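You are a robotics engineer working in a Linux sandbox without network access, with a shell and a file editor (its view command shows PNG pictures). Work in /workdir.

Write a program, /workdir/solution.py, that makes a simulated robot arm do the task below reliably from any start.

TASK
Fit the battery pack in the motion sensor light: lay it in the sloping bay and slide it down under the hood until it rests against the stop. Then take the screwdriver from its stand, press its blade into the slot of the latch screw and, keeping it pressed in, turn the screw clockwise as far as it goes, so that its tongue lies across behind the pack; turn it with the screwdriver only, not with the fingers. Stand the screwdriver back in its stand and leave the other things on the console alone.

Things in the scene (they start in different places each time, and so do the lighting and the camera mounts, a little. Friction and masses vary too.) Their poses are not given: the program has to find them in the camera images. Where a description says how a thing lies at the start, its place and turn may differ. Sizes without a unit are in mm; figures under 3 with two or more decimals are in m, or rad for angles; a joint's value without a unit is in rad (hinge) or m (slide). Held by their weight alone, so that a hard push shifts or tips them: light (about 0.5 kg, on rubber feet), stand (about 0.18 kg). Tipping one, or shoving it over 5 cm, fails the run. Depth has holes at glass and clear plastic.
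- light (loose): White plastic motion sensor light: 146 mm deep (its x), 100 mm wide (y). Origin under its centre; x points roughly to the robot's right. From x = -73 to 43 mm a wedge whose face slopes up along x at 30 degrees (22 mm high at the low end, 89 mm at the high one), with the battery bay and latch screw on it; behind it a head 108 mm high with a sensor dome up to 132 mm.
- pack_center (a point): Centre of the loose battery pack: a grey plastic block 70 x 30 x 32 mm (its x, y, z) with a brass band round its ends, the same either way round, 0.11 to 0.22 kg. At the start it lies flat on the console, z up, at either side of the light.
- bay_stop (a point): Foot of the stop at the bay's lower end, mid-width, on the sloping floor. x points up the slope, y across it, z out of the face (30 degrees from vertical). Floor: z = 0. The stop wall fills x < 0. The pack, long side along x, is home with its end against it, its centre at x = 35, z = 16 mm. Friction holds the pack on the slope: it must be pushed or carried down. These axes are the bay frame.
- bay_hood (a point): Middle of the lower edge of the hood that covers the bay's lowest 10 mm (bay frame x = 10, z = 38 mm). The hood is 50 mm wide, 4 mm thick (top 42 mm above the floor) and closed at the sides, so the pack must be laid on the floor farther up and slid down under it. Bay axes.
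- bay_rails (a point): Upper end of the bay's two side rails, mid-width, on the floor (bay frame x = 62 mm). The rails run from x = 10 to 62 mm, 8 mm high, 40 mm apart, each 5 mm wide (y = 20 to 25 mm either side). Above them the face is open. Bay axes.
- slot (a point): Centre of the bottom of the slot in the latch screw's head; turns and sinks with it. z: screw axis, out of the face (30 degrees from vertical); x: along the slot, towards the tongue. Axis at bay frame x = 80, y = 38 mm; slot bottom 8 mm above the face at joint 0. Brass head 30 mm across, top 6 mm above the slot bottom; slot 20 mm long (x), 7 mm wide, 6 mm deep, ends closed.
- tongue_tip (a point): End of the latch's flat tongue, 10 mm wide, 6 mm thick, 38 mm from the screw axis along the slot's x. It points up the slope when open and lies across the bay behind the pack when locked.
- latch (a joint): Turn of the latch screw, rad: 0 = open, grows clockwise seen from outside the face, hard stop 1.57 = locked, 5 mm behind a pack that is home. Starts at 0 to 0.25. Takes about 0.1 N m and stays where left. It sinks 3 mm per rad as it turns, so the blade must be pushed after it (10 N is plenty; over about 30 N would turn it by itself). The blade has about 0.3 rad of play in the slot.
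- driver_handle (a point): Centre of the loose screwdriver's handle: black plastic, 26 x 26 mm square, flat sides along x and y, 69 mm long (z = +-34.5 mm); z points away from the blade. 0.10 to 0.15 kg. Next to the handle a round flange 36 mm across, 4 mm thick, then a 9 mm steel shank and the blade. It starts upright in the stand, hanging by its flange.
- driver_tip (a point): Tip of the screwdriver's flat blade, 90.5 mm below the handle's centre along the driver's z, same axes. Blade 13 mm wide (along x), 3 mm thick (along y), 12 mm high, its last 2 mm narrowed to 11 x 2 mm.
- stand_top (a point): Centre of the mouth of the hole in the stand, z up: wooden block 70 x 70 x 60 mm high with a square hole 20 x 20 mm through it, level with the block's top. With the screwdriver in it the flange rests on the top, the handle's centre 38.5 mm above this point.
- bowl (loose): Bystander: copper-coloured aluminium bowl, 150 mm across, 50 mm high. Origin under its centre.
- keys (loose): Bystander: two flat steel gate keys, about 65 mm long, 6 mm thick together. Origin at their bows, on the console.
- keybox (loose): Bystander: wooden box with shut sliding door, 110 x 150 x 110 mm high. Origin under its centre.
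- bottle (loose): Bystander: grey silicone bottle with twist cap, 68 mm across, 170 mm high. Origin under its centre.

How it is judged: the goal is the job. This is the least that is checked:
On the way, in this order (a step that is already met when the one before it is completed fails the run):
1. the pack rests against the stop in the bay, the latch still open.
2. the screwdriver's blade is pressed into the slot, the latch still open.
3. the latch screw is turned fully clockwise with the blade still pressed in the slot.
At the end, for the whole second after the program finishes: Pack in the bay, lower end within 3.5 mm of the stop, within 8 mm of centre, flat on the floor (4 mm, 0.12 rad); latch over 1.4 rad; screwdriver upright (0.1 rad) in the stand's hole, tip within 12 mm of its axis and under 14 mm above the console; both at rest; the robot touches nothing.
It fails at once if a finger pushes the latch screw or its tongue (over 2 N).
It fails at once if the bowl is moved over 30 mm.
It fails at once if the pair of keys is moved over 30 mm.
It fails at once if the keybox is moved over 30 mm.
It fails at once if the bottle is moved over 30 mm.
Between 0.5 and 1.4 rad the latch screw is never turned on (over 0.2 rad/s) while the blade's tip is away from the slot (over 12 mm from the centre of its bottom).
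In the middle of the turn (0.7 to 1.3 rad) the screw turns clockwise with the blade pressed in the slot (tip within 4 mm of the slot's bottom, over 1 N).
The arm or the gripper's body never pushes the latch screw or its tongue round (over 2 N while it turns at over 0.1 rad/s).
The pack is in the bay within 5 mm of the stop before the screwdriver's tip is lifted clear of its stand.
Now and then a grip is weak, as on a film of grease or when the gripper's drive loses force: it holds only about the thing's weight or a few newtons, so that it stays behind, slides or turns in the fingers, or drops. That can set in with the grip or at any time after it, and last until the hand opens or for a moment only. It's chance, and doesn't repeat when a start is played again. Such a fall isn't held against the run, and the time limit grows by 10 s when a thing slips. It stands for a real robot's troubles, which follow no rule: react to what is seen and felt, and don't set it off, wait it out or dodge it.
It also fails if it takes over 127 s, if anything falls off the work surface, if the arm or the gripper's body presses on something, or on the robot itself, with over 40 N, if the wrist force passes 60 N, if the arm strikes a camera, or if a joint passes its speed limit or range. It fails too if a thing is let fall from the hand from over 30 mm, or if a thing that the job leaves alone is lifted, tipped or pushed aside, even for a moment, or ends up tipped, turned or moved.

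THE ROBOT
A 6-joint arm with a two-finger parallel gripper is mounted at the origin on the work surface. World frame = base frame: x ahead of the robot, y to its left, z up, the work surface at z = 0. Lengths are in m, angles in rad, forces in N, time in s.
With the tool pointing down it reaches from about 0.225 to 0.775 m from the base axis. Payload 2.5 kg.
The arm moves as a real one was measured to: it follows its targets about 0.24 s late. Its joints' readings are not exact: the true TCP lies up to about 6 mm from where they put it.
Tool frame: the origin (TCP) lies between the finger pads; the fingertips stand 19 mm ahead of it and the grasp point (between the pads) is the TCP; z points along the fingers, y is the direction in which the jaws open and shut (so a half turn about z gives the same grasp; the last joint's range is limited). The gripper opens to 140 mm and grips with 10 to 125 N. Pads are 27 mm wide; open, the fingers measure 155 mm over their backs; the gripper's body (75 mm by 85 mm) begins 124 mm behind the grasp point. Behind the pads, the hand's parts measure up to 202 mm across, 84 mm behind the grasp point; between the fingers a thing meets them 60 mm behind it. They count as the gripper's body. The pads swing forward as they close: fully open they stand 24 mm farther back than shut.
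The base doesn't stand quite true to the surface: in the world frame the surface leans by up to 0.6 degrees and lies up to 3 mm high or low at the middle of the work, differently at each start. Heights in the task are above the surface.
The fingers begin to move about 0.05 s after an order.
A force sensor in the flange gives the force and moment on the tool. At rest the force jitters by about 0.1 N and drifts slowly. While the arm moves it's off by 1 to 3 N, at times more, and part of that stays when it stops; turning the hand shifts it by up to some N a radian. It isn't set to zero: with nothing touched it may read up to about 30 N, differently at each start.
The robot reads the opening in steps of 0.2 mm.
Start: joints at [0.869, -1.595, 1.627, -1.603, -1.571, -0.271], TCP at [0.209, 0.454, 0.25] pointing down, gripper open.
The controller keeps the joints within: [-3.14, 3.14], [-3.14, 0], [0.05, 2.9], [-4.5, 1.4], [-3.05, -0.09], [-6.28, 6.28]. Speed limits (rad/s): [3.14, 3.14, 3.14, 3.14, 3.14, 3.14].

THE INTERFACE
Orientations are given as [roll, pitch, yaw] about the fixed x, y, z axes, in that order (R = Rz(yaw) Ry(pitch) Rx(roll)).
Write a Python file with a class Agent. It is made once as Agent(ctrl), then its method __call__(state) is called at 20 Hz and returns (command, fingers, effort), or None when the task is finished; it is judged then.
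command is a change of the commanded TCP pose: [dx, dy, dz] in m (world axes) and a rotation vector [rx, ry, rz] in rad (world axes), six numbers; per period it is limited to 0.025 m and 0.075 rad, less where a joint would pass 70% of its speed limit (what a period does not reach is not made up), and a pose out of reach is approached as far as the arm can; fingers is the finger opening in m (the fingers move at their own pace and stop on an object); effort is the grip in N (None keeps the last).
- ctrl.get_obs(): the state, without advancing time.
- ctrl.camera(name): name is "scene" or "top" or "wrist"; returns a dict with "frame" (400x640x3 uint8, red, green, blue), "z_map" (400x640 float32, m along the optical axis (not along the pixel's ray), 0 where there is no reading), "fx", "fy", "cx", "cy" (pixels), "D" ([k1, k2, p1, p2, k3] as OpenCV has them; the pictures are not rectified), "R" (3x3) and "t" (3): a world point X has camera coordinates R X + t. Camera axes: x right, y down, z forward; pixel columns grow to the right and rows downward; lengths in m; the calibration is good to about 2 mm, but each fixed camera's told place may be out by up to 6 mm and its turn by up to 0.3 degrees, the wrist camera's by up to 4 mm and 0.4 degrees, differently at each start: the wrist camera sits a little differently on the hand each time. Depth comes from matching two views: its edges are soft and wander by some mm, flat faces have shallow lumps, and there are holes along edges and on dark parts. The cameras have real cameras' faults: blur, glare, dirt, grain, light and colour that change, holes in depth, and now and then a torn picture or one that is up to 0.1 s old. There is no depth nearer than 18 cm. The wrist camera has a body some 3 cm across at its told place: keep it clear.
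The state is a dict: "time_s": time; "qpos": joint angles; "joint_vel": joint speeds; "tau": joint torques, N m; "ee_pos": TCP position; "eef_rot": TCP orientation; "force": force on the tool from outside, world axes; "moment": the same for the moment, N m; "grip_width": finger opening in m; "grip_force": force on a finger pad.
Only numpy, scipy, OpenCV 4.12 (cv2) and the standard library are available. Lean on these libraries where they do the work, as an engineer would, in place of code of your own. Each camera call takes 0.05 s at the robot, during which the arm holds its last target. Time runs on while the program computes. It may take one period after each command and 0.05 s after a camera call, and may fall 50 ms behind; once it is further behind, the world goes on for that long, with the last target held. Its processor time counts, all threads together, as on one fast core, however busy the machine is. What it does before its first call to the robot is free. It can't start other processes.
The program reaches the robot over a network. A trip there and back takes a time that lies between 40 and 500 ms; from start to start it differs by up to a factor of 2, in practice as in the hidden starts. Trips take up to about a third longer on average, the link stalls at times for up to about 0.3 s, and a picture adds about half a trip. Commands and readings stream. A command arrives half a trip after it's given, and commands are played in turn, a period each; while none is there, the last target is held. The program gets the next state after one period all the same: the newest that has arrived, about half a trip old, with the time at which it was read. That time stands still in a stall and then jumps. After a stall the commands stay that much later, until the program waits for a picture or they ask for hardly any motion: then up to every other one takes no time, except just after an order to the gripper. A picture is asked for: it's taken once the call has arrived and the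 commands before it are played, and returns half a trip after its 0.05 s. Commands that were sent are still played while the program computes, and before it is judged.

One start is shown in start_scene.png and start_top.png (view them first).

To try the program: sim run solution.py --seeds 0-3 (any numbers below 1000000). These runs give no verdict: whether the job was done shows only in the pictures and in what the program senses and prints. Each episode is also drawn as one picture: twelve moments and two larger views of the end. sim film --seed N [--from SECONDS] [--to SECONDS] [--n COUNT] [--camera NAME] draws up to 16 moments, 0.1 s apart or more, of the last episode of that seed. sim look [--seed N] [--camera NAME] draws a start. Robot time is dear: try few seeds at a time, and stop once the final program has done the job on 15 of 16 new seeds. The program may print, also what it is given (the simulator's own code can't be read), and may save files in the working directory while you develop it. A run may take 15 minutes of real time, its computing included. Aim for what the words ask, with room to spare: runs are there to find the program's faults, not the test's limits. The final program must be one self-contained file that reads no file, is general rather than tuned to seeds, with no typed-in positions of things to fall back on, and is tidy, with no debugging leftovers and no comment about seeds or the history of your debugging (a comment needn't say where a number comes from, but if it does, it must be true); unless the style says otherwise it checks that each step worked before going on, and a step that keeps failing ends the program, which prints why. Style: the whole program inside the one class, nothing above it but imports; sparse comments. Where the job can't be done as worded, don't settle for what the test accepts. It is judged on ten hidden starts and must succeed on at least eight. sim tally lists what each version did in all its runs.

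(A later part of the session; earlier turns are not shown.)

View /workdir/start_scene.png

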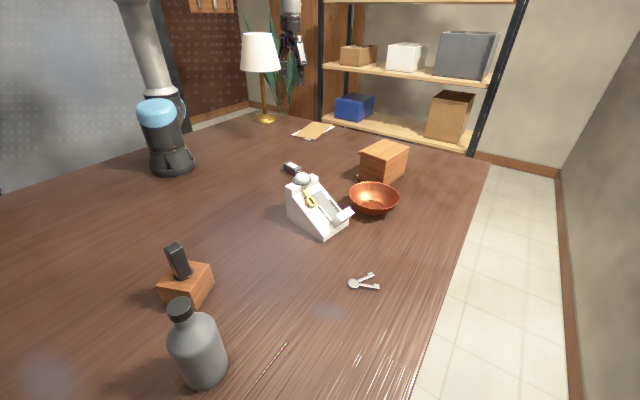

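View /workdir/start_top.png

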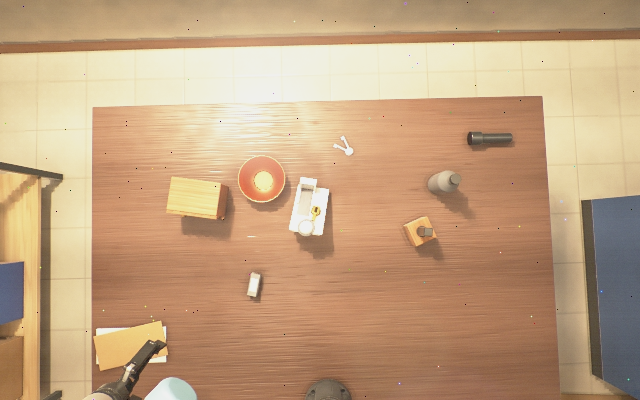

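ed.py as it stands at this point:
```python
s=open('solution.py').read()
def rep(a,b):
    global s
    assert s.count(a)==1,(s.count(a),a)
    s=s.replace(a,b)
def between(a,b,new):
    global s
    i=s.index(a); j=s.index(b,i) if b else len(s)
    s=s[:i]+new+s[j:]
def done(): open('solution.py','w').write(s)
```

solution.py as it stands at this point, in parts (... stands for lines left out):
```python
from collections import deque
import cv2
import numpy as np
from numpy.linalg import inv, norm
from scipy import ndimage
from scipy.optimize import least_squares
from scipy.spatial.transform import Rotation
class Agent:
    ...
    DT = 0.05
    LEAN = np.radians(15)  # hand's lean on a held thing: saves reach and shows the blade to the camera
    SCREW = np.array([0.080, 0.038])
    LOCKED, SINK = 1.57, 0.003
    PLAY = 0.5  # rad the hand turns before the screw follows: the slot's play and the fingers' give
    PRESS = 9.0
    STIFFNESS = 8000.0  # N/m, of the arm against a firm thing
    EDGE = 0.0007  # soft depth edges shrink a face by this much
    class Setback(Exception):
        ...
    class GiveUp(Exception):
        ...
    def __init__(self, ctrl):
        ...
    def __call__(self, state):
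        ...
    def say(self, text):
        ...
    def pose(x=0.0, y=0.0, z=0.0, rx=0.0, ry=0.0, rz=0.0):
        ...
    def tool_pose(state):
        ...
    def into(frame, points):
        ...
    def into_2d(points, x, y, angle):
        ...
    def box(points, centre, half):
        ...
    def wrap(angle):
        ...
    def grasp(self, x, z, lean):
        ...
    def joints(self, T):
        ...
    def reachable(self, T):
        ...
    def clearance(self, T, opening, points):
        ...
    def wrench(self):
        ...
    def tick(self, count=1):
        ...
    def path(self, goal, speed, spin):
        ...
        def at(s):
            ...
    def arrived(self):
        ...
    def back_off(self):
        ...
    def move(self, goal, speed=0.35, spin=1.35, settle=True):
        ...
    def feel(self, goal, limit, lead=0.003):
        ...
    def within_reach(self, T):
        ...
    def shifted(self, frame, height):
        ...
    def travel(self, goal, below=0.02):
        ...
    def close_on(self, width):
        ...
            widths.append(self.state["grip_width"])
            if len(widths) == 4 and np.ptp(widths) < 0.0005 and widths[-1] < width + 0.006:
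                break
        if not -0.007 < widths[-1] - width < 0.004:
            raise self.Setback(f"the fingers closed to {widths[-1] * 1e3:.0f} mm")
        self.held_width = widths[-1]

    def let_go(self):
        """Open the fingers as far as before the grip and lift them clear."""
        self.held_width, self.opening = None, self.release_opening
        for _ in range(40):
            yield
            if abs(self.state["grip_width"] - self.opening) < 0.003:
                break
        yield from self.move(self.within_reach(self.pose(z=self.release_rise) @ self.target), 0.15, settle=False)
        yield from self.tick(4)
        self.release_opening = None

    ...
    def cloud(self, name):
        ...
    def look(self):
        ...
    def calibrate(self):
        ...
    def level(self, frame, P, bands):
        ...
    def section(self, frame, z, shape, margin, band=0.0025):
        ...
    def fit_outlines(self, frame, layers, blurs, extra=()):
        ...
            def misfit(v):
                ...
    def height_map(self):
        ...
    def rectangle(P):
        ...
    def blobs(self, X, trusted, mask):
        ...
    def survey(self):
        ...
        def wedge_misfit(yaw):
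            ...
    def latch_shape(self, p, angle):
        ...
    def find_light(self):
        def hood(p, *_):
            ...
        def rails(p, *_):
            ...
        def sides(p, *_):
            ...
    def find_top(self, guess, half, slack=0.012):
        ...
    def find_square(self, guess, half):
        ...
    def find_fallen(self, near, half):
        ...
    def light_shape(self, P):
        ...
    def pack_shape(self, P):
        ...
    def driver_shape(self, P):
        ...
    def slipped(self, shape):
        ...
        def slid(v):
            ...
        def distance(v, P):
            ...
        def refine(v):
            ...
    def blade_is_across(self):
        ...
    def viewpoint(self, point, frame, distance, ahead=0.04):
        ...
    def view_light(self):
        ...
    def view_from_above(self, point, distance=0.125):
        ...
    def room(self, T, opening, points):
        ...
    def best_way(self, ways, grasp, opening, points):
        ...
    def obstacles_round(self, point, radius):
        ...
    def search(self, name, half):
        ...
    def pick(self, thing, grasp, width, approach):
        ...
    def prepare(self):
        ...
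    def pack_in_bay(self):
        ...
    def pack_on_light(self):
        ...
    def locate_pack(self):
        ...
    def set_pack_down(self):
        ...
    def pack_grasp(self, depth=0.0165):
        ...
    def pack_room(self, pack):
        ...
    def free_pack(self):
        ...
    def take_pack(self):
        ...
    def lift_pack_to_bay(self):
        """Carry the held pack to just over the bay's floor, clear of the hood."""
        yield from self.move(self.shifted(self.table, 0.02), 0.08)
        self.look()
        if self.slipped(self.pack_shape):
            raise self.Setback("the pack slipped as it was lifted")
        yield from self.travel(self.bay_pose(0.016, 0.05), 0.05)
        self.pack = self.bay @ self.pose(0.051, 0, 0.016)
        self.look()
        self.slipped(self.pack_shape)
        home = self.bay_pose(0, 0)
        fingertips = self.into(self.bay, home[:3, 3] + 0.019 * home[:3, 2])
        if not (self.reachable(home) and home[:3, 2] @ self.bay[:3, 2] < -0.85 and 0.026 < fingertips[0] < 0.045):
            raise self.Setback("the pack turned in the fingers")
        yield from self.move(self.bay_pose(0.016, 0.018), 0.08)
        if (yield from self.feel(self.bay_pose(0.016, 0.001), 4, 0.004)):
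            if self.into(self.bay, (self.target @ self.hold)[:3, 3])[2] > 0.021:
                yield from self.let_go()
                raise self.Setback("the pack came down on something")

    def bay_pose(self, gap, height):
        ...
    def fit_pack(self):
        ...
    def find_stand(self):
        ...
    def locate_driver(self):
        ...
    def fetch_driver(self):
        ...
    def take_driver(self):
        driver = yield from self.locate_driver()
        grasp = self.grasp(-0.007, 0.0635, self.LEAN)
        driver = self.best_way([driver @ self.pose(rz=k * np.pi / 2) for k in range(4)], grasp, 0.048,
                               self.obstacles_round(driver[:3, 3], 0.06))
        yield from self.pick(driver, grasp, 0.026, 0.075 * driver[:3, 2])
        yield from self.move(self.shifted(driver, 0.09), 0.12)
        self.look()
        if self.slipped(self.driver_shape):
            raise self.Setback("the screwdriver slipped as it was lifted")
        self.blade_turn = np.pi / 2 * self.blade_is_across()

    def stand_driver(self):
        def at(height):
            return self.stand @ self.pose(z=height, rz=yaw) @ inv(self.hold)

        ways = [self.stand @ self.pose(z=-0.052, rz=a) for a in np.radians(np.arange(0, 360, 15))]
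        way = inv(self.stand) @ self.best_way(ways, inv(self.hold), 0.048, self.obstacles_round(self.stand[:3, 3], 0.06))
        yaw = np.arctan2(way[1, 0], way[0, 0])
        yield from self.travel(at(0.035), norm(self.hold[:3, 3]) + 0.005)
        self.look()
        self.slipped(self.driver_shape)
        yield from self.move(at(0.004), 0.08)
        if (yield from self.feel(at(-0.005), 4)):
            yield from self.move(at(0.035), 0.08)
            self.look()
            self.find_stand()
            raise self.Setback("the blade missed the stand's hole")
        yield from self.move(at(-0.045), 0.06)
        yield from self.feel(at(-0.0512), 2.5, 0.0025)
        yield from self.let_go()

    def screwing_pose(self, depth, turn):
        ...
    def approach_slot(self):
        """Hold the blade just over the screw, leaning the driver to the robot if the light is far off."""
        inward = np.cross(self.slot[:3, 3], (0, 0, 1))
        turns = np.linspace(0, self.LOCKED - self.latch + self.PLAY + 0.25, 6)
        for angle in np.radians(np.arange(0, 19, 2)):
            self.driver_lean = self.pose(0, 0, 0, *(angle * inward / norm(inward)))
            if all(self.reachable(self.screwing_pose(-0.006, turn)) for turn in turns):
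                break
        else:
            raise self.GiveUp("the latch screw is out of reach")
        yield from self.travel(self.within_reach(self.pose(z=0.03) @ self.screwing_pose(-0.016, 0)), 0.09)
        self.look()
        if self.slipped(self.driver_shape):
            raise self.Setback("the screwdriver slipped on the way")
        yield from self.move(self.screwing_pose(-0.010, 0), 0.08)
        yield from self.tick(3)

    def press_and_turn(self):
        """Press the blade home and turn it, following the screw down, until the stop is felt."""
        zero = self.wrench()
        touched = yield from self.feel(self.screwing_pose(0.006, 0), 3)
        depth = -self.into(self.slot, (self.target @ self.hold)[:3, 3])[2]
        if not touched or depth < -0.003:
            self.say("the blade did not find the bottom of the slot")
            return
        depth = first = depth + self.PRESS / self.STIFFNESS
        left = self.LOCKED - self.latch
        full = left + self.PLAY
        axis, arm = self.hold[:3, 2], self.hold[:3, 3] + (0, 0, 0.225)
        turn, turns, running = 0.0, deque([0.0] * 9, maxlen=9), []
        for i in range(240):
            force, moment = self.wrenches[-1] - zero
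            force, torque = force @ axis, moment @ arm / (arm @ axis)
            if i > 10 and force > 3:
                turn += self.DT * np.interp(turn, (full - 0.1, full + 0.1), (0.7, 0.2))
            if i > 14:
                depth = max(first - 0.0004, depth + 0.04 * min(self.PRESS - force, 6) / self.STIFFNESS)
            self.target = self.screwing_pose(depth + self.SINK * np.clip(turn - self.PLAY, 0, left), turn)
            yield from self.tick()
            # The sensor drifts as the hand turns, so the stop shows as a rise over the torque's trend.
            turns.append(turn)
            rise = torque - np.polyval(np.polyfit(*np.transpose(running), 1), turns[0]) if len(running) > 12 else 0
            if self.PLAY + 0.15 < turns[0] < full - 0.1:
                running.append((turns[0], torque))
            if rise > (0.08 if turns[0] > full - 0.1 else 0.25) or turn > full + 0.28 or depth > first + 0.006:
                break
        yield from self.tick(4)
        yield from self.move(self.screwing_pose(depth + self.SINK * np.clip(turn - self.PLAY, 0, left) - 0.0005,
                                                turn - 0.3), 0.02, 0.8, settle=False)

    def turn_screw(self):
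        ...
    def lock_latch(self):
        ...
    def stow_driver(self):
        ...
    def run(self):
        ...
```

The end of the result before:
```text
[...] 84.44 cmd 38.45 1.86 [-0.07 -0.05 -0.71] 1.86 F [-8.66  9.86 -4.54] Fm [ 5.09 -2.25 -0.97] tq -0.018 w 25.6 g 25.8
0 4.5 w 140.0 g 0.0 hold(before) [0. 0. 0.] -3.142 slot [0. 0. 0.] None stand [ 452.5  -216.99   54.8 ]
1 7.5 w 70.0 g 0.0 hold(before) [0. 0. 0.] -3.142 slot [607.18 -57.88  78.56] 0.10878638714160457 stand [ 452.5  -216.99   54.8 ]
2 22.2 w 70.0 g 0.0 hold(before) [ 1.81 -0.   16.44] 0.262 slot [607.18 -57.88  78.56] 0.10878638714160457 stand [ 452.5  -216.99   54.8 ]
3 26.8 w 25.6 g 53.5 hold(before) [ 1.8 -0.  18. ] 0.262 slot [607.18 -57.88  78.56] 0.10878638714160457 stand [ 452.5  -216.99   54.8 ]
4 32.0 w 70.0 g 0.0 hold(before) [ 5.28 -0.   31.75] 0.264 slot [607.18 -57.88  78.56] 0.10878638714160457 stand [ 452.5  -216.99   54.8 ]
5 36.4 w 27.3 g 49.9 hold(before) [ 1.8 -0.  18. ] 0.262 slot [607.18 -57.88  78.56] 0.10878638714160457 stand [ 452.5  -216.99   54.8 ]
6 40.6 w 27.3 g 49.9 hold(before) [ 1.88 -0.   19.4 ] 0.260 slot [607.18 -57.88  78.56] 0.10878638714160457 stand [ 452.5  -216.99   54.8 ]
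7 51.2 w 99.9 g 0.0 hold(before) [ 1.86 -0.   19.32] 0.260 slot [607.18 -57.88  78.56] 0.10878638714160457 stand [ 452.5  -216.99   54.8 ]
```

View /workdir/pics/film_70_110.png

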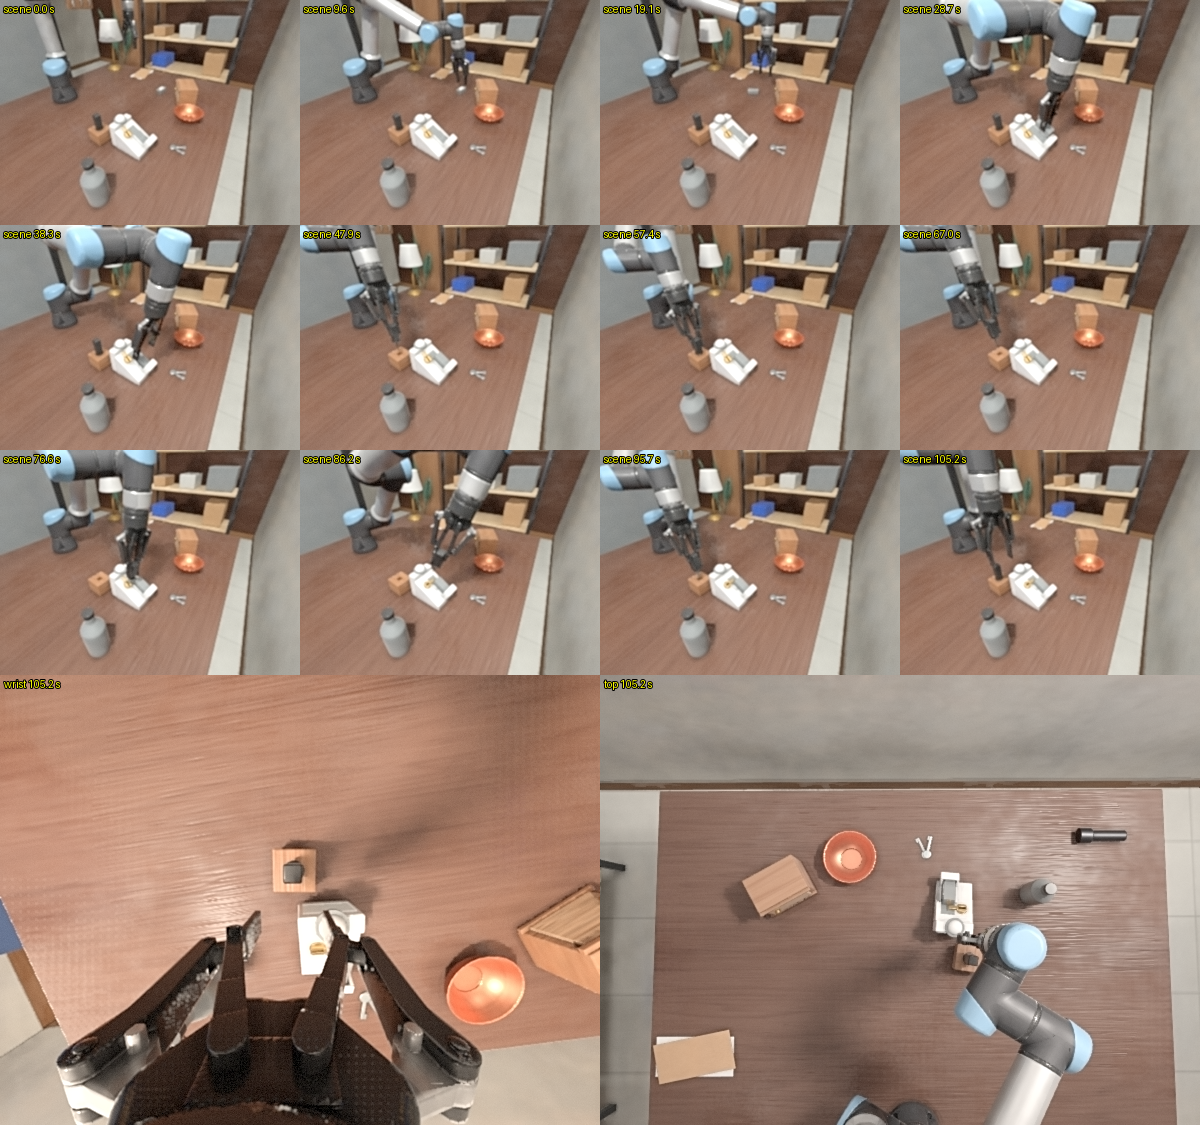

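```bash
cd /workdir; python3 - <<'E'
from ed import *
rep("""        if self.slipped(self.pack_shape):
            raise self.Setback("the pack slipped as it was lifted")""","""        if self.slipped(self.pack_shape) or self.grip_is_weak():
            raise self.Setback("the pack is not held firmly")""")
rep("""        if self.slipped(self.driver_shape):
            raise self.Setback("the screwdriver slipped as it was lifted")""","""        if self.slipped(self.driver_shape) or self.grip_is_weak():
            raise self.Setback("the screwdriver is not held firmly")""")
rep("    def let_go(self):","""    def grip_is_weak(self):
        return self.state["grip_force"] < 0.8 * self.effort

    def let_go(self):""")
rep("""            if i > 10 and force > 3:""","""            if i > 10 and force > 4:""")
rep("""                depth = max(first - 0.0004, depth + 0.04 * min(self.PRESS - force, 6) / self.STIFFNESS)
""","""                # A handle that slides in the pads is followed until its flange meets the fingertips.
                step = 0.04 * (self.PRESS - force) / self.STIFFNESS if force > 4 else 0.0015 * self.DT
                depth = max(first - 0.0004, depth + step)
""")
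rep("depth > first + 0.006","depth > first + 0.008")
rep("""        yield from self.travel(at(0.035), norm(self.hold[:3, 3]) + 0.005)
""","""        tip = self.into(self.stand, (self.target @ self.hold)[:3, 3])
        if norm(tip[:2]) > 0.02:
            yield from self.travel(at(0.035), norm(self.hold[:3, 3]) + 0.005)
        elif tip[2] < 0.025:
            yield from self.move(self.shifted(self.stand, 0.035 - tip[2]), 0.1)
""")
done()
E
cat solution.py | awk 'length>120{print FILENAME": "NR}'; cat solution.py
```

```text
-: 483
-: 815
from collections import deque

import cv2
import numpy as np
from numpy.linalg import inv, norm
from scipy import ndimage
from scipy.optimize import least_squares
from scipy.spatial.transform import Rotation


class Agent:
    """Poses are 4x4 matrices. Frames: bay as in the task, pack at its centre,
    driver at its tip, stand at the mouth of its hole."""

    DT = 0.05
    LEAN = np.radians(15)  # hand's lean on a held thing: saves reach and shows the blade to the camera
    SCREW = np.array([0.080, 0.038])
    LOCKED, SINK = 1.57, 0.003
    PLAY = 0.5  # rad the hand turns before the screw follows: the slot's play and the fingers' give
    PRESS = 9.0
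    STIFFNESS = 8000.0  # N/m, of the arm against a firm thing
    EDGE = 0.0007  # soft depth edges shrink a face by this much

    class Setback(Exception):
        """A step went wrong and may be tried again."""

    class GiveUp(Exception):
        """The job cannot go on."""

    def __init__(self, ctrl):
        self.ctrl = ctrl
        self.rays = {}
        self.camera_error = np.zeros(3)
        self.wrenches = deque(maxlen=10)
        self.opening, self.effort = 0.14, 50.0
        self.held_width = self.release_opening = None
        self.target = None
        self.light_known = False
        self.random = np.random.default_rng(0)
        self.job = self.run()

    def __call__(self, state):
        self.state = state
        self.tool = self.tool_pose(state)
        self.wrenches.append(np.array([state["force"], state["moment"]]) @ self.tool[:3, :3])
        if self.target is None:
            self.target = self.tool.copy()
        self.sent = self.target
        try:
            next(self.job)
        except StopIteration:
            return None
        except self.GiveUp as reason:
            self.say(f"giving up: {reason}")
            return None
        turn = Rotation.from_matrix(self.target[:3, :3] @ self.sent[:3, :3].T).as_rotvec()
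        return np.r_[self.target[:3, 3] - self.sent[:3, 3], turn], self.opening, self.effort

    def say(self, text):
        print(f"[{self.state['time_s']:5.1f} s] {text}")

    # ---- geometry ----

    @staticmethod
    def pose(x=0.0, y=0.0, z=0.0, rx=0.0, ry=0.0, rz=0.0):
        T = np.eye(4)
        T[:3, :3] = cv2.Rodrigues(np.array([rx, ry, rz], float))[0]
        T[:3, 3] = x, y, z
        return T

    @staticmethod
    def tool_pose(state):
        T = np.eye(4)
        T[:3, :3] = Rotation.from_euler("xyz", state["eef_rot"]).as_matrix()
        T[:3, 3] = state["ee_pos"]
        return T

    @staticmethod
    def into(frame, points):
        return (points - frame[:3, 3]) @ frame[:3, :3]

    @staticmethod
    def into_2d(points, x, y, angle):
        c, s = np.cos(angle), np.sin(angle)
        return (points - (x, y)) @ np.array([[c, -s], [s, c]])

    @staticmethod
    def box(points, centre, half):
        """Signed distance to a box, in two or three dimensions."""
        d = np.abs(points - centre) - half
        return norm(np.maximum(d, 0), axis=-1) + np.minimum(d.max(axis=-1), 0)

    @staticmethod
    def wrap(angle):
        return (angle + np.pi) % (2 * np.pi) - np.pi

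    def grasp(self, x, z, lean):
        """Tool pose in a thing's frame, fingertips at (x, 0, z), hand leaning to +x, the camera's side."""
        return self.pose(x, 0, z, ry=lean) @ self.pose(z=0.019, rx=np.pi)

    def joints(self, T):
        """Inverse kinematics (UR5e link lengths); the elbow reads 0 when the pose is out of reach."""
        x, z = T[:3, 0], T[:3, 2]
        wrist = T[:3, 3] - 0.325 * z
        q1 = np.arctan2(wrist[1], wrist[0]) - np.arcsin(min(1, 0.134 / np.hypot(*wrist[:2])))
        ahead, side = np.array([np.cos(q1), np.sin(q1), 0]), np.array([-np.sin(q1), np.cos(q1), 0])
        link = np.cross(z, side)
        link /= norm(link)
        r, h = (wrist - 0.1 * link) @ ahead, wrist[2] - 0.1 * link[2] - 0.163
        q3 = np.arccos(np.clip((r * r + h * h - 0.425**2 - 0.392**2) / (2 * 0.425 * 0.392), -1, 1))
        q2 = -np.arctan2(h, r) - np.arctan2(0.392 * np.sin(q3), 0.425 + 0.392 * np.cos(q3))
        q4 = np.arctan2(-link[2], link @ ahead) - np.pi / 2 - q2 - q3
        return np.array([q1, q2, q3, q4, -np.arccos(z @ side), np.arctan2(np.cross(link, x) @ z, link @ x)])

    def reachable(self, T):
        q = self.joints(T)
        wrist_radius = norm((T[:3, 3] - 0.325 * T[:3, 2])[:2])
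        return 0.45 < q[2] < 2.55 and -3.9 < q[3] < -0.4 and -2.75 < q[4] < -0.4 and wrist_radius > 0.24

    def clearance(self, T, opening, points):
        """Least distance from the hand at T to the points."""
        P = self.into(T, points[norm(points[:, :2] - T[:2, 3], axis=1) < 0.35])
        P[:, 1] = np.abs(P[:, 1])
        w = opening / 2
        parts = [((0, w + 0.004, -0.013), (0.014, 0.004, 0.032)),
                 ((0, 0, -0.070), (0.019, w + 0.034, 0.025)),
                 ((0, 0, -0.125), (0.022, max(0.066, w + 0.036), 0.030)),
                 ((0, 0, -0.255), (0.048, 0.048, 0.130)),
                 ((0.07, 0.01, -0.205), (0.020, 0.020, 0.020))]
        return min(self.box(P, *part).min(initial=1.0) for part in parts)

    # ---- motion ----

    def wrench(self):
        return np.mean(list(self.wrenches)[-3:], axis=0)

    def tick(self, count=1):
        for _ in range(count):
            yield
            if self.held_width and self.state["grip_width"] < self.held_width - 0.006:
                self.held_width = None
                raise self.Setback("it fell from the fingers")

    def path(self, goal, speed, spin):
        """Straight path to the goal, one pose a period, within the joints' speed and range."""
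        start = self.target
        swing = Rotation.align_vectors([goal[:3, 2]], [start[:3, 2]])[0]
        rest = (swing.as_matrix() @ start[:3, :3]).T @ goal[:3, :3]
        swing, twist = swing.as_rotvec(), np.arctan2(rest[1, 0], rest[0, 0])
        shift = goal[:3, 3] - start[:3, 3]

        def at(s):
            T = self.pose(0, 0, 0, *(s * swing)) @ start @ self.pose(rz=s * twist)
            T[:3, 3] = start[:3, 3] + s * shift
            return T

        knots = np.linspace(0, 1, 9)
        q = np.unwrap([self.joints(at(s)) for s in knots], axis=0)
        last = self.state["qpos"][5] + self.wrap(q[0, 5] - self.state["qpos"][5]) + q[-1, 5] - q[0, 5]
        if abs(twist) > 0.5 and not -5.8 < last < 4.0:
            twist -= 2 * np.pi * np.sign(last)
            q = np.unwrap([self.joints(at(s)) for s in knots], axis=0)
        even = max(norm(shift) / speed, np.hypot(norm(swing), twist) / spin, self.DT) / 8
        times = np.r_[0, np.cumsum(np.maximum(even, np.abs(np.diff(q, axis=0)).max(axis=1) / 1.7))]
        ramp = 5
        s = np.interp(np.arange(2 - ramp, times[-1] / self.DT + ramp + 1) * self.DT, times, knots)
        return [at(v) for v in np.convolve(s, np.ones(ramp) / ramp, "valid")]

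    def arrived(self):
        off = inv(self.target) @ self.tool
        return norm(off[:3, 3]) < 0.0008 and np.trace(off[:3, :3]) > 3 - 0.006**2

    def back_off(self):
        """Drop the part of the target that the arm has not reached."""
        for T in self.path(self.tool, 0.2, 0.6)[1::2] + [self.tool]:
            self.target = T
            yield

    def move(self, goal, speed=0.35, spin=1.35, settle=True):
        way = goal[:3, 3] - self.target[:3, 3]
        way /= max(norm(way), 1e-9)
        poses = self.path(goal, speed, spin)
        for i in range(len(poses) + 36 * settle):
            if i >= len(poses) and self.arrived():
                return
            self.target = poses[min(i, len(poses) - 1)]
            yield from self.tick()
            if way[2] < 0.5 and (self.wrenches[0][0] - self.wrenches[-1][0]) @ (way @ self.tool[:3, :3]) > 16:
                yield from self.back_off()
                raise self.Setback("the hand ran into something")
        if settle:
            # The controller has cut a command short: count from where the arm really is.
            self.sent = self.target = self.tool
            for self.target in self.path(goal, 0.1, 0.5) + [goal] * 12:
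                yield from self.tick()
            if not self.arrived():
                raise self.Setback("the arm does not reach its target")

    def feel(self, goal, limit, lead=0.003):
        """Creep to the goal, never far ahead of the arm; True if a force over the limit stops it."""
        way = self.into(self.target, goal[:3, 3])
        way /= max(norm(way), 1e-9)
        zero = self.wrench()[0]
        poses = deque(self.path(goal, 2.2 * lead, 0.3))
        waited = 0
        while waited < 30:
            if poses and self.into(self.tool, self.target[:3, 3]) @ way < lead:
                self.target, waited = poses.popleft(), 0
            waited += 1
            yield from self.tick()
            if (zero - self.wrenches[-1][0]) @ way > limit:
                yield from self.back_off()
                return True
            if not poses and norm(self.tool[:3, 3] - goal[:3, 3]) < 0.0003:
                return False
        yield from self.back_off()
        return bool(poses)

    def within_reach(self, T):
        """The pose, drawn towards the base as far as the elbow needs."""
        for _ in range(20):
            if self.joints(T)[2] > 0.4:
                break
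            T = self.pose(*(-0.005 * T[:2, 3] / norm(T[:2, 3]))) @ T
        return T

    def shifted(self, frame, height):
        """The present target, moved along the frame's z."""
        return self.pose(*(height * frame[:3, 2])) @ self.target

    def travel(self, goal, below=0.02):
        """Go over whatever is on the way; `below` is how far the hand or its load hangs under the TCP."""
        a, b = self.target[:3, 3], goal[:3, 3]
        line = b[:2] - a[:2]
        along = np.clip((self.obstacles[:, :2] - a[:2]) @ line / (line @ line + 1e-9), 0, 1)
        gap = norm(self.obstacles[:, :2] - a[:2] - np.outer(along, line), axis=1)
        tops, wide = self.obstacles[:, 2], self.opening / 2 + 0.02
        height = max(tops[gap < max(wide, 0.055)].max(initial=0) + below + 0.02,
                     tops[gap < wide + 0.06].max(initial=0) - 0.02)
        if a[2] < height - 0.005:
            yield from self.move(self.within_reach(self.pose(z=height - a[2]) @ self.target), 0.2, settle=False)
        if b[2] < height - 0.005:
            yield from self.move(self.within_reach(self.pose(z=height - b[2]) @ goal), settle=False)
            yield from self.move(goal, 0.2)
        else:
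            yield from self.move(goal)

    def close_on(self, width):
        self.opening = 0.0
        widths = deque(maxlen=4)
        for _ in range(50):
            yield
            widths.append(self.state["grip_width"])
            if len(widths) == 4 and np.ptp(widths) < 0.0005 and widths[-1] < width + 0.006:
                break
        if not -0.007 < widths[-1] - width < 0.004:
            raise self.Setback(f"the fingers closed to {widths[-1] * 1e3:.0f} mm")
        self.held_width = widths[-1]

    def grip_is_weak(self):
        return self.state["grip_force"] < 0.8 * self.effort

    def let_go(self):
        """Open the fingers as far as before the grip and lift them clear."""
        self.held_width, self.opening = None, self.release_opening
        for _ in range(40):
            yield
            if abs(self.state["grip_width"] - self.opening) < 0.003:
                break
        yield from self.move(self.within_reach(self.pose(z=self.release_rise) @ self.target), 0.15, settle=False)
        yield from self.tick(4)
        self.release_opening = None

    # ---- vision ----

    def cloud(self, name):
        """World points of a depth picture (nan without a reading) and the camera's place."""
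        c = self.ctrl.camera(name)
        depth = np.where(c["z_map"] > 0, c["z_map"], np.nan)
        if name not in self.rays:
            K = np.array([[c["fx"], 0, c["cx"]], [0, c["fy"], c["cy"]], [0, 0, 1]])
            pixels = np.indices(depth.shape, np.float32)[::-1].reshape(2, -1).T[:, None].copy()
            flat = cv2.undistortPointsIter(pixels, K, np.asarray(c["D"]), None, None, (cv2.TERM_CRITERIA_COUNT, 10, 0))
            self.rays[name] = np.dstack([flat.reshape(*depth.shape, 2), np.ones(depth.shape)])
        R, t = np.asarray(c["R"]), np.asarray(c["t"])
        return (self.rays[name] * depth[..., None] - t) @ R, -R.T @ t

    def look(self):
        points, eye = self.cloud("wrist")
        self.view_tool = self.tool_pose(self.ctrl.get_obs())
        error = self.view_tool[:3, :3] @ self.camera_error
        self.points, self.eye = points[np.isfinite(points[..., 2])] - error, eye - error

    def calibrate(self):
        """Find the wrist camera's offset from where it sees the wide open pads."""
        P = self.into(self.view_tool, self.points)
        P = P[self.box(np.c_[P[:, 0], np.abs(P[:, 1]), P[:, 2]], (0, 0.072, -0.02), (0.02, 0.01, 0.02)) < 0]
        inner = P[(np.abs(P[:, 0]) < 0.007) & (P[:, 2] < -0.014)]
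        faces = [inner[side * inner[:, 1] > 0, 1] for side in (1, -1)]
        if min(map(len, faces)) < 40:
            raise self.Setback("the pads are not seen")
        y = (np.median(faces[0]) + np.median(faces[1])) / 2
        out = np.abs(P[:, 1] - y) - 0.070
        x = np.median(P[(out > 0.001) & (out < 0.005) & (P[:, 0] > 0.007) & (P[:, 2] < -0.014), 0]) - 0.0132
        # Soft depth edges make the fingertips look some 4 mm shorter than they are.
        z = np.percentile(P[(np.abs(out) < 0.0007) & (np.abs(P[:, 0] - x) < 0.01), 2], 98) + 0.009
        error = np.array([x, y, z])
        if not norm(error) < 0.008:
            raise self.Setback("the pads are not where they should be")
        self.camera_error += error
        self.points -= self.view_tool[:3, :3] @ error
        self.eye -= self.view_tool[:3, :3] @ error

    def level(self, frame, P, bands):
        """Lay the frame's xy plane on the plane that most of the points P (in that frame) lie in."""
        if len(P) < 100:
            raise self.Setback("too few points on a face")
        A, plane = np.c_[P[:, :2], np.ones(len(P))], np.array([0, 0, np.median(P[:, 2])])
        for band in bands:
            near = np.abs(A @ plane - P[:, 2]) < band
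            plane = np.linalg.lstsq(A[near], P[near, 2], rcond=None)[0]
        return frame @ self.pose(0, 0, plane[2], plane[1], -plane[0])

    def section(self, frame, z, shape, margin, band=0.0025):
        """Where the view rays near a shape meet a face at height z (1) or pass below it (0)."""
        P, eye = self.into(frame, self.points), self.into(frame, self.eye)
        P = P[P[:, 2] < z + band]
        on = P[:, 2] > z - band
        xy = np.where(on[:, None], P[:, :2], eye[:2] + (P - eye)[:, :2] * ((z - eye[2]) / (P[:, 2:] - eye[2])))
        close = np.abs(xy).max(axis=1) < 0.14
        xy, on = xy[close], on[close]
        edge = np.abs(shape(xy)) < margin
        stride = 1 + edge.sum() // 2500
        return xy[edge][::stride], on[edge][::stride]
< truncated lines 337-652 >
...xcept self.Setback:
                top = yield from self.search("pack", half)
        pack = top @ self.pose(z=-0.016)
        if self.pack_place is None:
            # Bring the top camera's map into line with the wrist camera's.
            self.obstacles += np.clip((pack - self.pack)[:3, 3], -0.015, 0.015)
            self.pack_place = pack
        self.pack = pack

    def set_pack_down(self):
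        place = self.pack_place
        if norm((self.target @ self.hold - place)[:2, 3]) > 0.03:
            yield from self.travel(place @ self.pose(z=0.04) @ inv(self.planned_hold), 0.06)
        corners = (np.indices((2, 2, 2)).reshape(3, -1).T - 0.5) * (0.07, 0.03, 0.032)
        gap = self.into(inv(self.target @ self.hold) @ place, corners)[:, 2].min() + 0.016
        down = self.shifted(place, -gap)
        yield from self.move(self.shifted(place, min(0, 0.004 - gap)), 0.08)
        yield from self.feel(down, 3, 0.002)
        self.pack = place
        yield from self.let_go()

    def pack_grasp(self, depth=0.0165):
        """Fingertips this far under the pack's top: as deep as the bay's rails let them go."""
        return self.grasp(-0.002, 0.016 - depth, self.LEAN)

    def pack_room(self, pack):
        return max(self.room(pack @ self.pose(rz=a) @ self.pack_grasp(), 0.052, self.obstacles) for a in (0, np.pi))

    def free_pack(self):
        """Move a pack that lies hard by something to an open spot, gripping it as there is room."""
        grasps = [(self.pose(rz=k * np.pi / 2) @ self.grasp(-0.009 * np.tan(lean), -0.002, lean), 0.03 + 0.04 * (k % 2))
                  for lean in np.radians((15, 30, 45)) for k in range(4)]
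        rooms = [min(0.025, self.room(self.pack @ g, width + 0.022, self.obstacles)) for g, width in grasps]
        if max(rooms) < 0.003:
            raise self.Setback("there is no room to grip the pack")
        grasp, width = grasps[np.argmax(rooms)]
        inward = np.arctan2(-self.pack[1, 3], -self.pack[0, 3])
        for spot in (self.pose(r * np.cos(inward + a), r * np.sin(inward + a)) @ self.pack
                     for r in (0.05, 0.09, 0.13, 0.18) for a in (0, 0.7, -0.7, 1.4, -1.4)):
            if (norm(self.obstacles[:, :2] - spot[:2, 3], axis=1).min() > 0.06 and self.pack_room(spot) > 0.03
                    and self.room(spot @ grasp, width + 0.022, self.obstacles) > 0.015):
                break
        else:
            raise self.Setback("there is no open spot for the pack")
        self.say("moving the pack clear of its neighbour")
        yield from self.pick(self.pack, grasp, width, (0, 0, 0.04))
        self.pack_place = spot
        yield from self.set_pack_down()

    def take_pack(self):
        on_light = self.pack_on_light()
        near_latch = on_light and self.into(self.bay, self.pack[:3, 3])[0] > 0.045
        grasp = self.pack_grasp(0.011) if near_latch else self.pack_grasp()
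        ways = [self.pack, self.pack @ self.pose(rz=np.pi)]
        if self.pack_in_bay() is not None:
            pack = max(ways, key=lambda way: way[:3, 0] @ self.bay[:3, 0])
        else:
            pack = self.best_way(ways, grasp, 0.052, self.obstacles_round(self.pack[:3, 3], 0.05 * on_light))
        if not on_light:
            self.pack_place = pack
        yield from self.pick(pack, grasp, 0.030, 0.04 * pack[:3, 2])

    def lift_pack_to_bay(self):
        """Carry the held pack to just over the bay's floor, clear of the hood."""
        yield from self.move(self.shifted(self.table, 0.02), 0.08)
        self.look()
        if self.slipped(self.pack_shape) or self.grip_is_weak():
            raise self.Setback("the pack is not held firmly")
        yield from self.travel(self.bay_pose(0.016, 0.05), 0.05)
        self.pack = self.bay @ self.pose(0.051, 0, 0.016)
        self.look()
        self.slipped(self.pack_shape)
        home = self.bay_pose(0, 0)
        fingertips = self.into(self.bay, home[:3, 3] + 0.019 * home[:3, 2])
        if not (self.reachable(home) and home[:3, 2] @ self.bay[:3, 2] < -0.85 and 0.026 < fingertips[0] < 0.045):
            raise self.Setback("the pack turned in the fingers")
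        yield from self.move(self.bay_pose(0.016, 0.018), 0.08)
        if (yield from self.feel(self.bay_pose(0.016, 0.001), 4, 0.004)):
            if self.into(self.bay, (self.target @ self.hold)[:3, 3])[2] > 0.021:
                yield from self.let_go()
                raise self.Setback("the pack came down on something")

    def bay_pose(self, gap, height):
        """Tool pose with the held pack this far from the stop and over the floor."""
        return self.bay @ self.pose(0.035 + gap, 0, 0.016 + height) @ inv(self.hold)

    def fit_pack(self):
        if self.held_width:
            yield from self.set_pack_down()
        yield from self.locate_pack()
        if not self.pack_on_light() and self.pack_room(self.pack) < 0.015:
            yield from self.free_pack()
            yield from self.locate_pack()
        gap = self.pack_in_bay()
        if gap is not None and gap < 0.002:
            return
        yield from self.take_pack()
        yield from self.lift_pack_to_bay() if gap is None else self.move(self.bay_pose(gap, 0.001), 0.03)
        yield from self.feel(self.bay_pose(-0.002, 0.001), 2.5, 0.004)
        self.pack = self.tool @ self.hold
        yield from self.tick(6)
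        yield from self.let_go()
        yield from self.locate_pack()
        gap = self.pack_in_bay()
        if gap is None or gap > 0.002:
            raise self.Setback("the pack is not against the stop")
        self.say(f"pack is in, {gap * 1e3:.1f} mm from the stop")

    # ---- the screwdriver ----

    def find_stand(self):
        self.stand = self.find_top(self.find_square(self.stand, 0.035), (0.035, 0.035))

    def locate_driver(self):
        """The driver's pose in its stand; if it is not there it is fetched and stood in it."""
        self.opening = 0.07
        yield from self.view_from_above(self.stand[:3, 3])
        self.find_stand()
        P = self.into(self.stand, self.points)
        if np.sum(self.box(P, (0, 0, 0.06), (0.025, 0.025, 0.03)) < 0) < 100:
            yield from self.fetch_driver()
            yield from self.stand_driver()
            self.opening = 0.07
            yield from self.view_from_above(self.stand[:3, 3])
            self.find_stand()
        driver = self.find_square(self.stand @ self.pose(z=0.073), 0.013) @ self.pose(z=-0.125)
        if norm(self.into(self.stand, driver[:3, 3]) - (0, 0, -0.052)) > 0.01:
            raise self.Setback("the screwdriver is not standing in its hole")
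        return driver

    def fetch_driver(self):
        """Pick up the fallen driver with the hand leaning far towards its handle's end."""
        face = yield from self.search("screwdriver", (0.0345, 0.013))
        P = self.points[norm(self.points - face[:3, 3], axis=1) < 0.1]
        ways = [face @ self.pose(rz=a) @ self.pose(z=-0.013, ry=-np.pi / 2) @ self.pose(z=-0.0905 + s)
                for a in (0, np.pi) for s in (-0.004, -0.002, 0, 0.002, 0.004)]
        driver = max(ways, key=lambda way: np.sum(np.abs(self.driver_shape(self.into(way, P))) < 0.0015))
        others = self.obstacles_round(face[:3, 3], 0.03)
        for lean in np.radians((60, 75, 90, 45)):
            grasp = self.grasp(-0.002, 0.078, lean)
            if self.reachable(driver @ grasp) and self.clearance(driver @ grasp, 0.048, others) > 0.003:
                break
        else:
            raise self.Setback("the hand cannot get at the screwdriver")
        yield from self.travel(self.pose(z=0.07) @ driver @ grasp)
        yield from self.pick(driver, grasp, 0.026, -0.04 * (driver @ grasp)[:3, 2])
        yield from self.move(self.shifted(self.table, 0.04), 0.08)

    def take_driver(self):
        driver = yield from self.locate_driver()
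        grasp = self.grasp(-0.007, 0.0635, self.LEAN)
        driver = self.best_way([driver @ self.pose(rz=k * np.pi / 2) for k in range(4)], grasp, 0.048,
                               self.obstacles_round(driver[:3, 3], 0.06))
        yield from self.pick(driver, grasp, 0.026, 0.075 * driver[:3, 2])
        yield from self.move(self.shifted(driver, 0.09), 0.12)
        self.look()
        if self.slipped(self.driver_shape) or self.grip_is_weak():
            raise self.Setback("the screwdriver is not held firmly")
        self.blade_turn = np.pi / 2 * self.blade_is_across()

    def stand_driver(self):
        def at(height):
            return self.stand @ self.pose(z=height, rz=yaw) @ inv(self.hold)

        ways = [self.stand @ self.pose(z=-0.052, rz=a) for a in np.radians(np.arange(0, 360, 15))]
        way = inv(self.stand) @ self.best_way(ways, inv(self.hold), 0.048, self.obstacles_round(self.stand[:3, 3], 0.06))
        yaw = np.arctan2(way[1, 0], way[0, 0])
        tip = self.into(self.stand, (self.target @ self.hold)[:3, 3])
        if norm(tip[:2]) > 0.02:
            yield from self.travel(at(0.035), norm(self.hold[:3, 3]) + 0.005)
        elif tip[2] < 0.025:
            yield from self.move(self.shifted(self.stand, 0.035 - tip[2]), 0.1)
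        self.look()
        self.slipped(self.driver_shape)
        yield from self.move(at(0.004), 0.08)
        if (yield from self.feel(at(-0.005), 4)):
            yield from self.move(at(0.035), 0.08)
            self.look()
            self.find_stand()
            raise self.Setback("the blade missed the stand's hole")
        yield from self.move(at(-0.045), 0.06)
        yield from self.feel(at(-0.0512), 2.5, 0.0025)
        yield from self.let_go()

    def screwing_pose(self, depth, turn):
        """Tool pose with the blade this far under the slot's bottom and turned this far clockwise."""
        T = self.slot @ self.pose(z=-depth)
        T[:3, :3] = self.driver_lean[:3, :3] @ T[:3, :3]
        return T @ self.pose(rz=self.blade_turn - turn) @ inv(self.hold)

    def approach_slot(self):
        """Hold the blade just over the screw, leaning the driver to the robot if the light is far off."""
        inward = np.cross(self.slot[:3, 3], (0, 0, 1))
        turns = np.linspace(0, self.LOCKED - self.latch + self.PLAY + 0.25, 6)
        for angle in np.radians(np.arange(0, 19, 2)):
            self.driver_lean = self.pose(0, 0, 0, *(angle * inward / norm(inward)))
            if all(self.reachable(self.screwing_pose(-0.006, turn)) for turn in turns):
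                break
        else:
            raise self.GiveUp("the latch screw is out of reach")
        yield from self.travel(self.within_reach(self.pose(z=0.03) @ self.screwing_pose(-0.016, 0)), 0.09)
        self.look()
        if self.slipped(self.driver_shape):
            raise self.Setback("the screwdriver slipped on the way")
        yield from self.move(self.screwing_pose(-0.010, 0), 0.08)
        yield from self.tick(3)

    def press_and_turn(self):
        """Press the blade home and turn it, following the screw down, until the stop is felt."""
        zero = self.wrench()
        touched = yield from self.feel(self.screwing_pose(0.006, 0), 3)
        depth = -self.into(self.slot, (self.target @ self.hold)[:3, 3])[2]
        if not touched or depth < -0.003:
            self.say("the blade did not find the bottom of the slot")
            return
        depth = first = depth + self.PRESS / self.STIFFNESS
        left = self.LOCKED - self.latch
        full = left + self.PLAY
        axis, arm = self.hold[:3, 2], self.hold[:3, 3] + (0, 0, 0.225)
        turn, turns, running = 0.0, deque([0.0] * 9, maxlen=9), []
        for i in range(240):
            force, moment = self.wrenches[-1] - zero
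            force, torque = force @ axis, moment @ arm / (arm @ axis)
            if i > 10 and force > 4:
                turn += self.DT * np.interp(turn, (full - 0.1, full + 0.1), (0.7, 0.2))
            if i > 14:
                # A handle that slides in the pads is followed until its flange meets the fingertips.
                step = 0.04 * (self.PRESS - force) / self.STIFFNESS if force > 4 else 0.0015 * self.DT
                depth = max(first - 0.0004, depth + step)
            self.target = self.screwing_pose(depth + self.SINK * np.clip(turn - self.PLAY, 0, left), turn)
            yield from self.tick()
            # The sensor drifts as the hand turns, so the stop shows as a rise over the torque's trend.
            turns.append(turn)
            rise = torque - np.polyval(np.polyfit(*np.transpose(running), 1), turns[0]) if len(running) > 12 else 0
            if self.PLAY + 0.15 < turns[0] < full - 0.1:
                running.append((turns[0], torque))
            if rise > (0.08 if turns[0] > full - 0.1 else 0.25) or turn > full + 0.28 or depth > first + 0.008:
                break
        yield from self.tick(4)
        yield from self.move(self.screwing_pose(depth + self.SINK * np.clip(turn - self.PLAY, 0, left) - 0.0005,
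                                                turn - 0.3), 0.02, 0.8, settle=False)

    def turn_screw(self):
        yield from self.approach_slot()
        self.light_known = False
        yield from self.press_and_turn()
        yield from self.move(self.shifted(self.slot, 0.012), 0.05, settle=False)
        yield from self.move(self.within_reach(self.shifted(self.table, 0.045)), 0.15, settle=False)

    def lock_latch(self):
        if self.held_width:
            yield from self.stand_driver()
        if not self.light_known:
            yield from self.view_light()
            self.find_light()
        if self.latch > self.LOCKED - 0.05:
            return
        yield from self.take_driver()
        for _ in range(2):
            yield from self.turn_screw()
            yield from self.view_light()
            self.find_light()
            if self.latch > self.LOCKED - 0.05:
                self.say(f"latch is locked, at {self.latch:.2f} rad")
                return
            if self.slipped(self.driver_shape):
                break
            self.blade_turn = np.pi / 2 * self.blade_is_across()
        raise self.Setback(f"the latch only stands at {self.latch:.2f} rad")

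    def stow_driver(self):
        if self.held_width:
            yield from self.stand_driver()
        yield from self.locate_driver()
        self.say("screwdriver is back in its stand")

    def run(self):
        self.aside = self.target
        for step, tries in ((self.prepare, 3), (self.fit_pack, 6), (self.lock_latch, 5), (self.stow_driver, 4)):
            for _ in range(tries):
                try:
                    yield from step()
                    break
                except self.Setback as trouble:
                    self.say(f"{step.__name__}: {trouble}")
                    if self.target[2, 3] < self.tool[2, 3]:
                        yield from self.back_off()
                    if self.release_opening and not self.held_width:
                        yield from self.let_go()
            else:
                raise self.GiveUp(f"{step.__name__} keeps failing")
```

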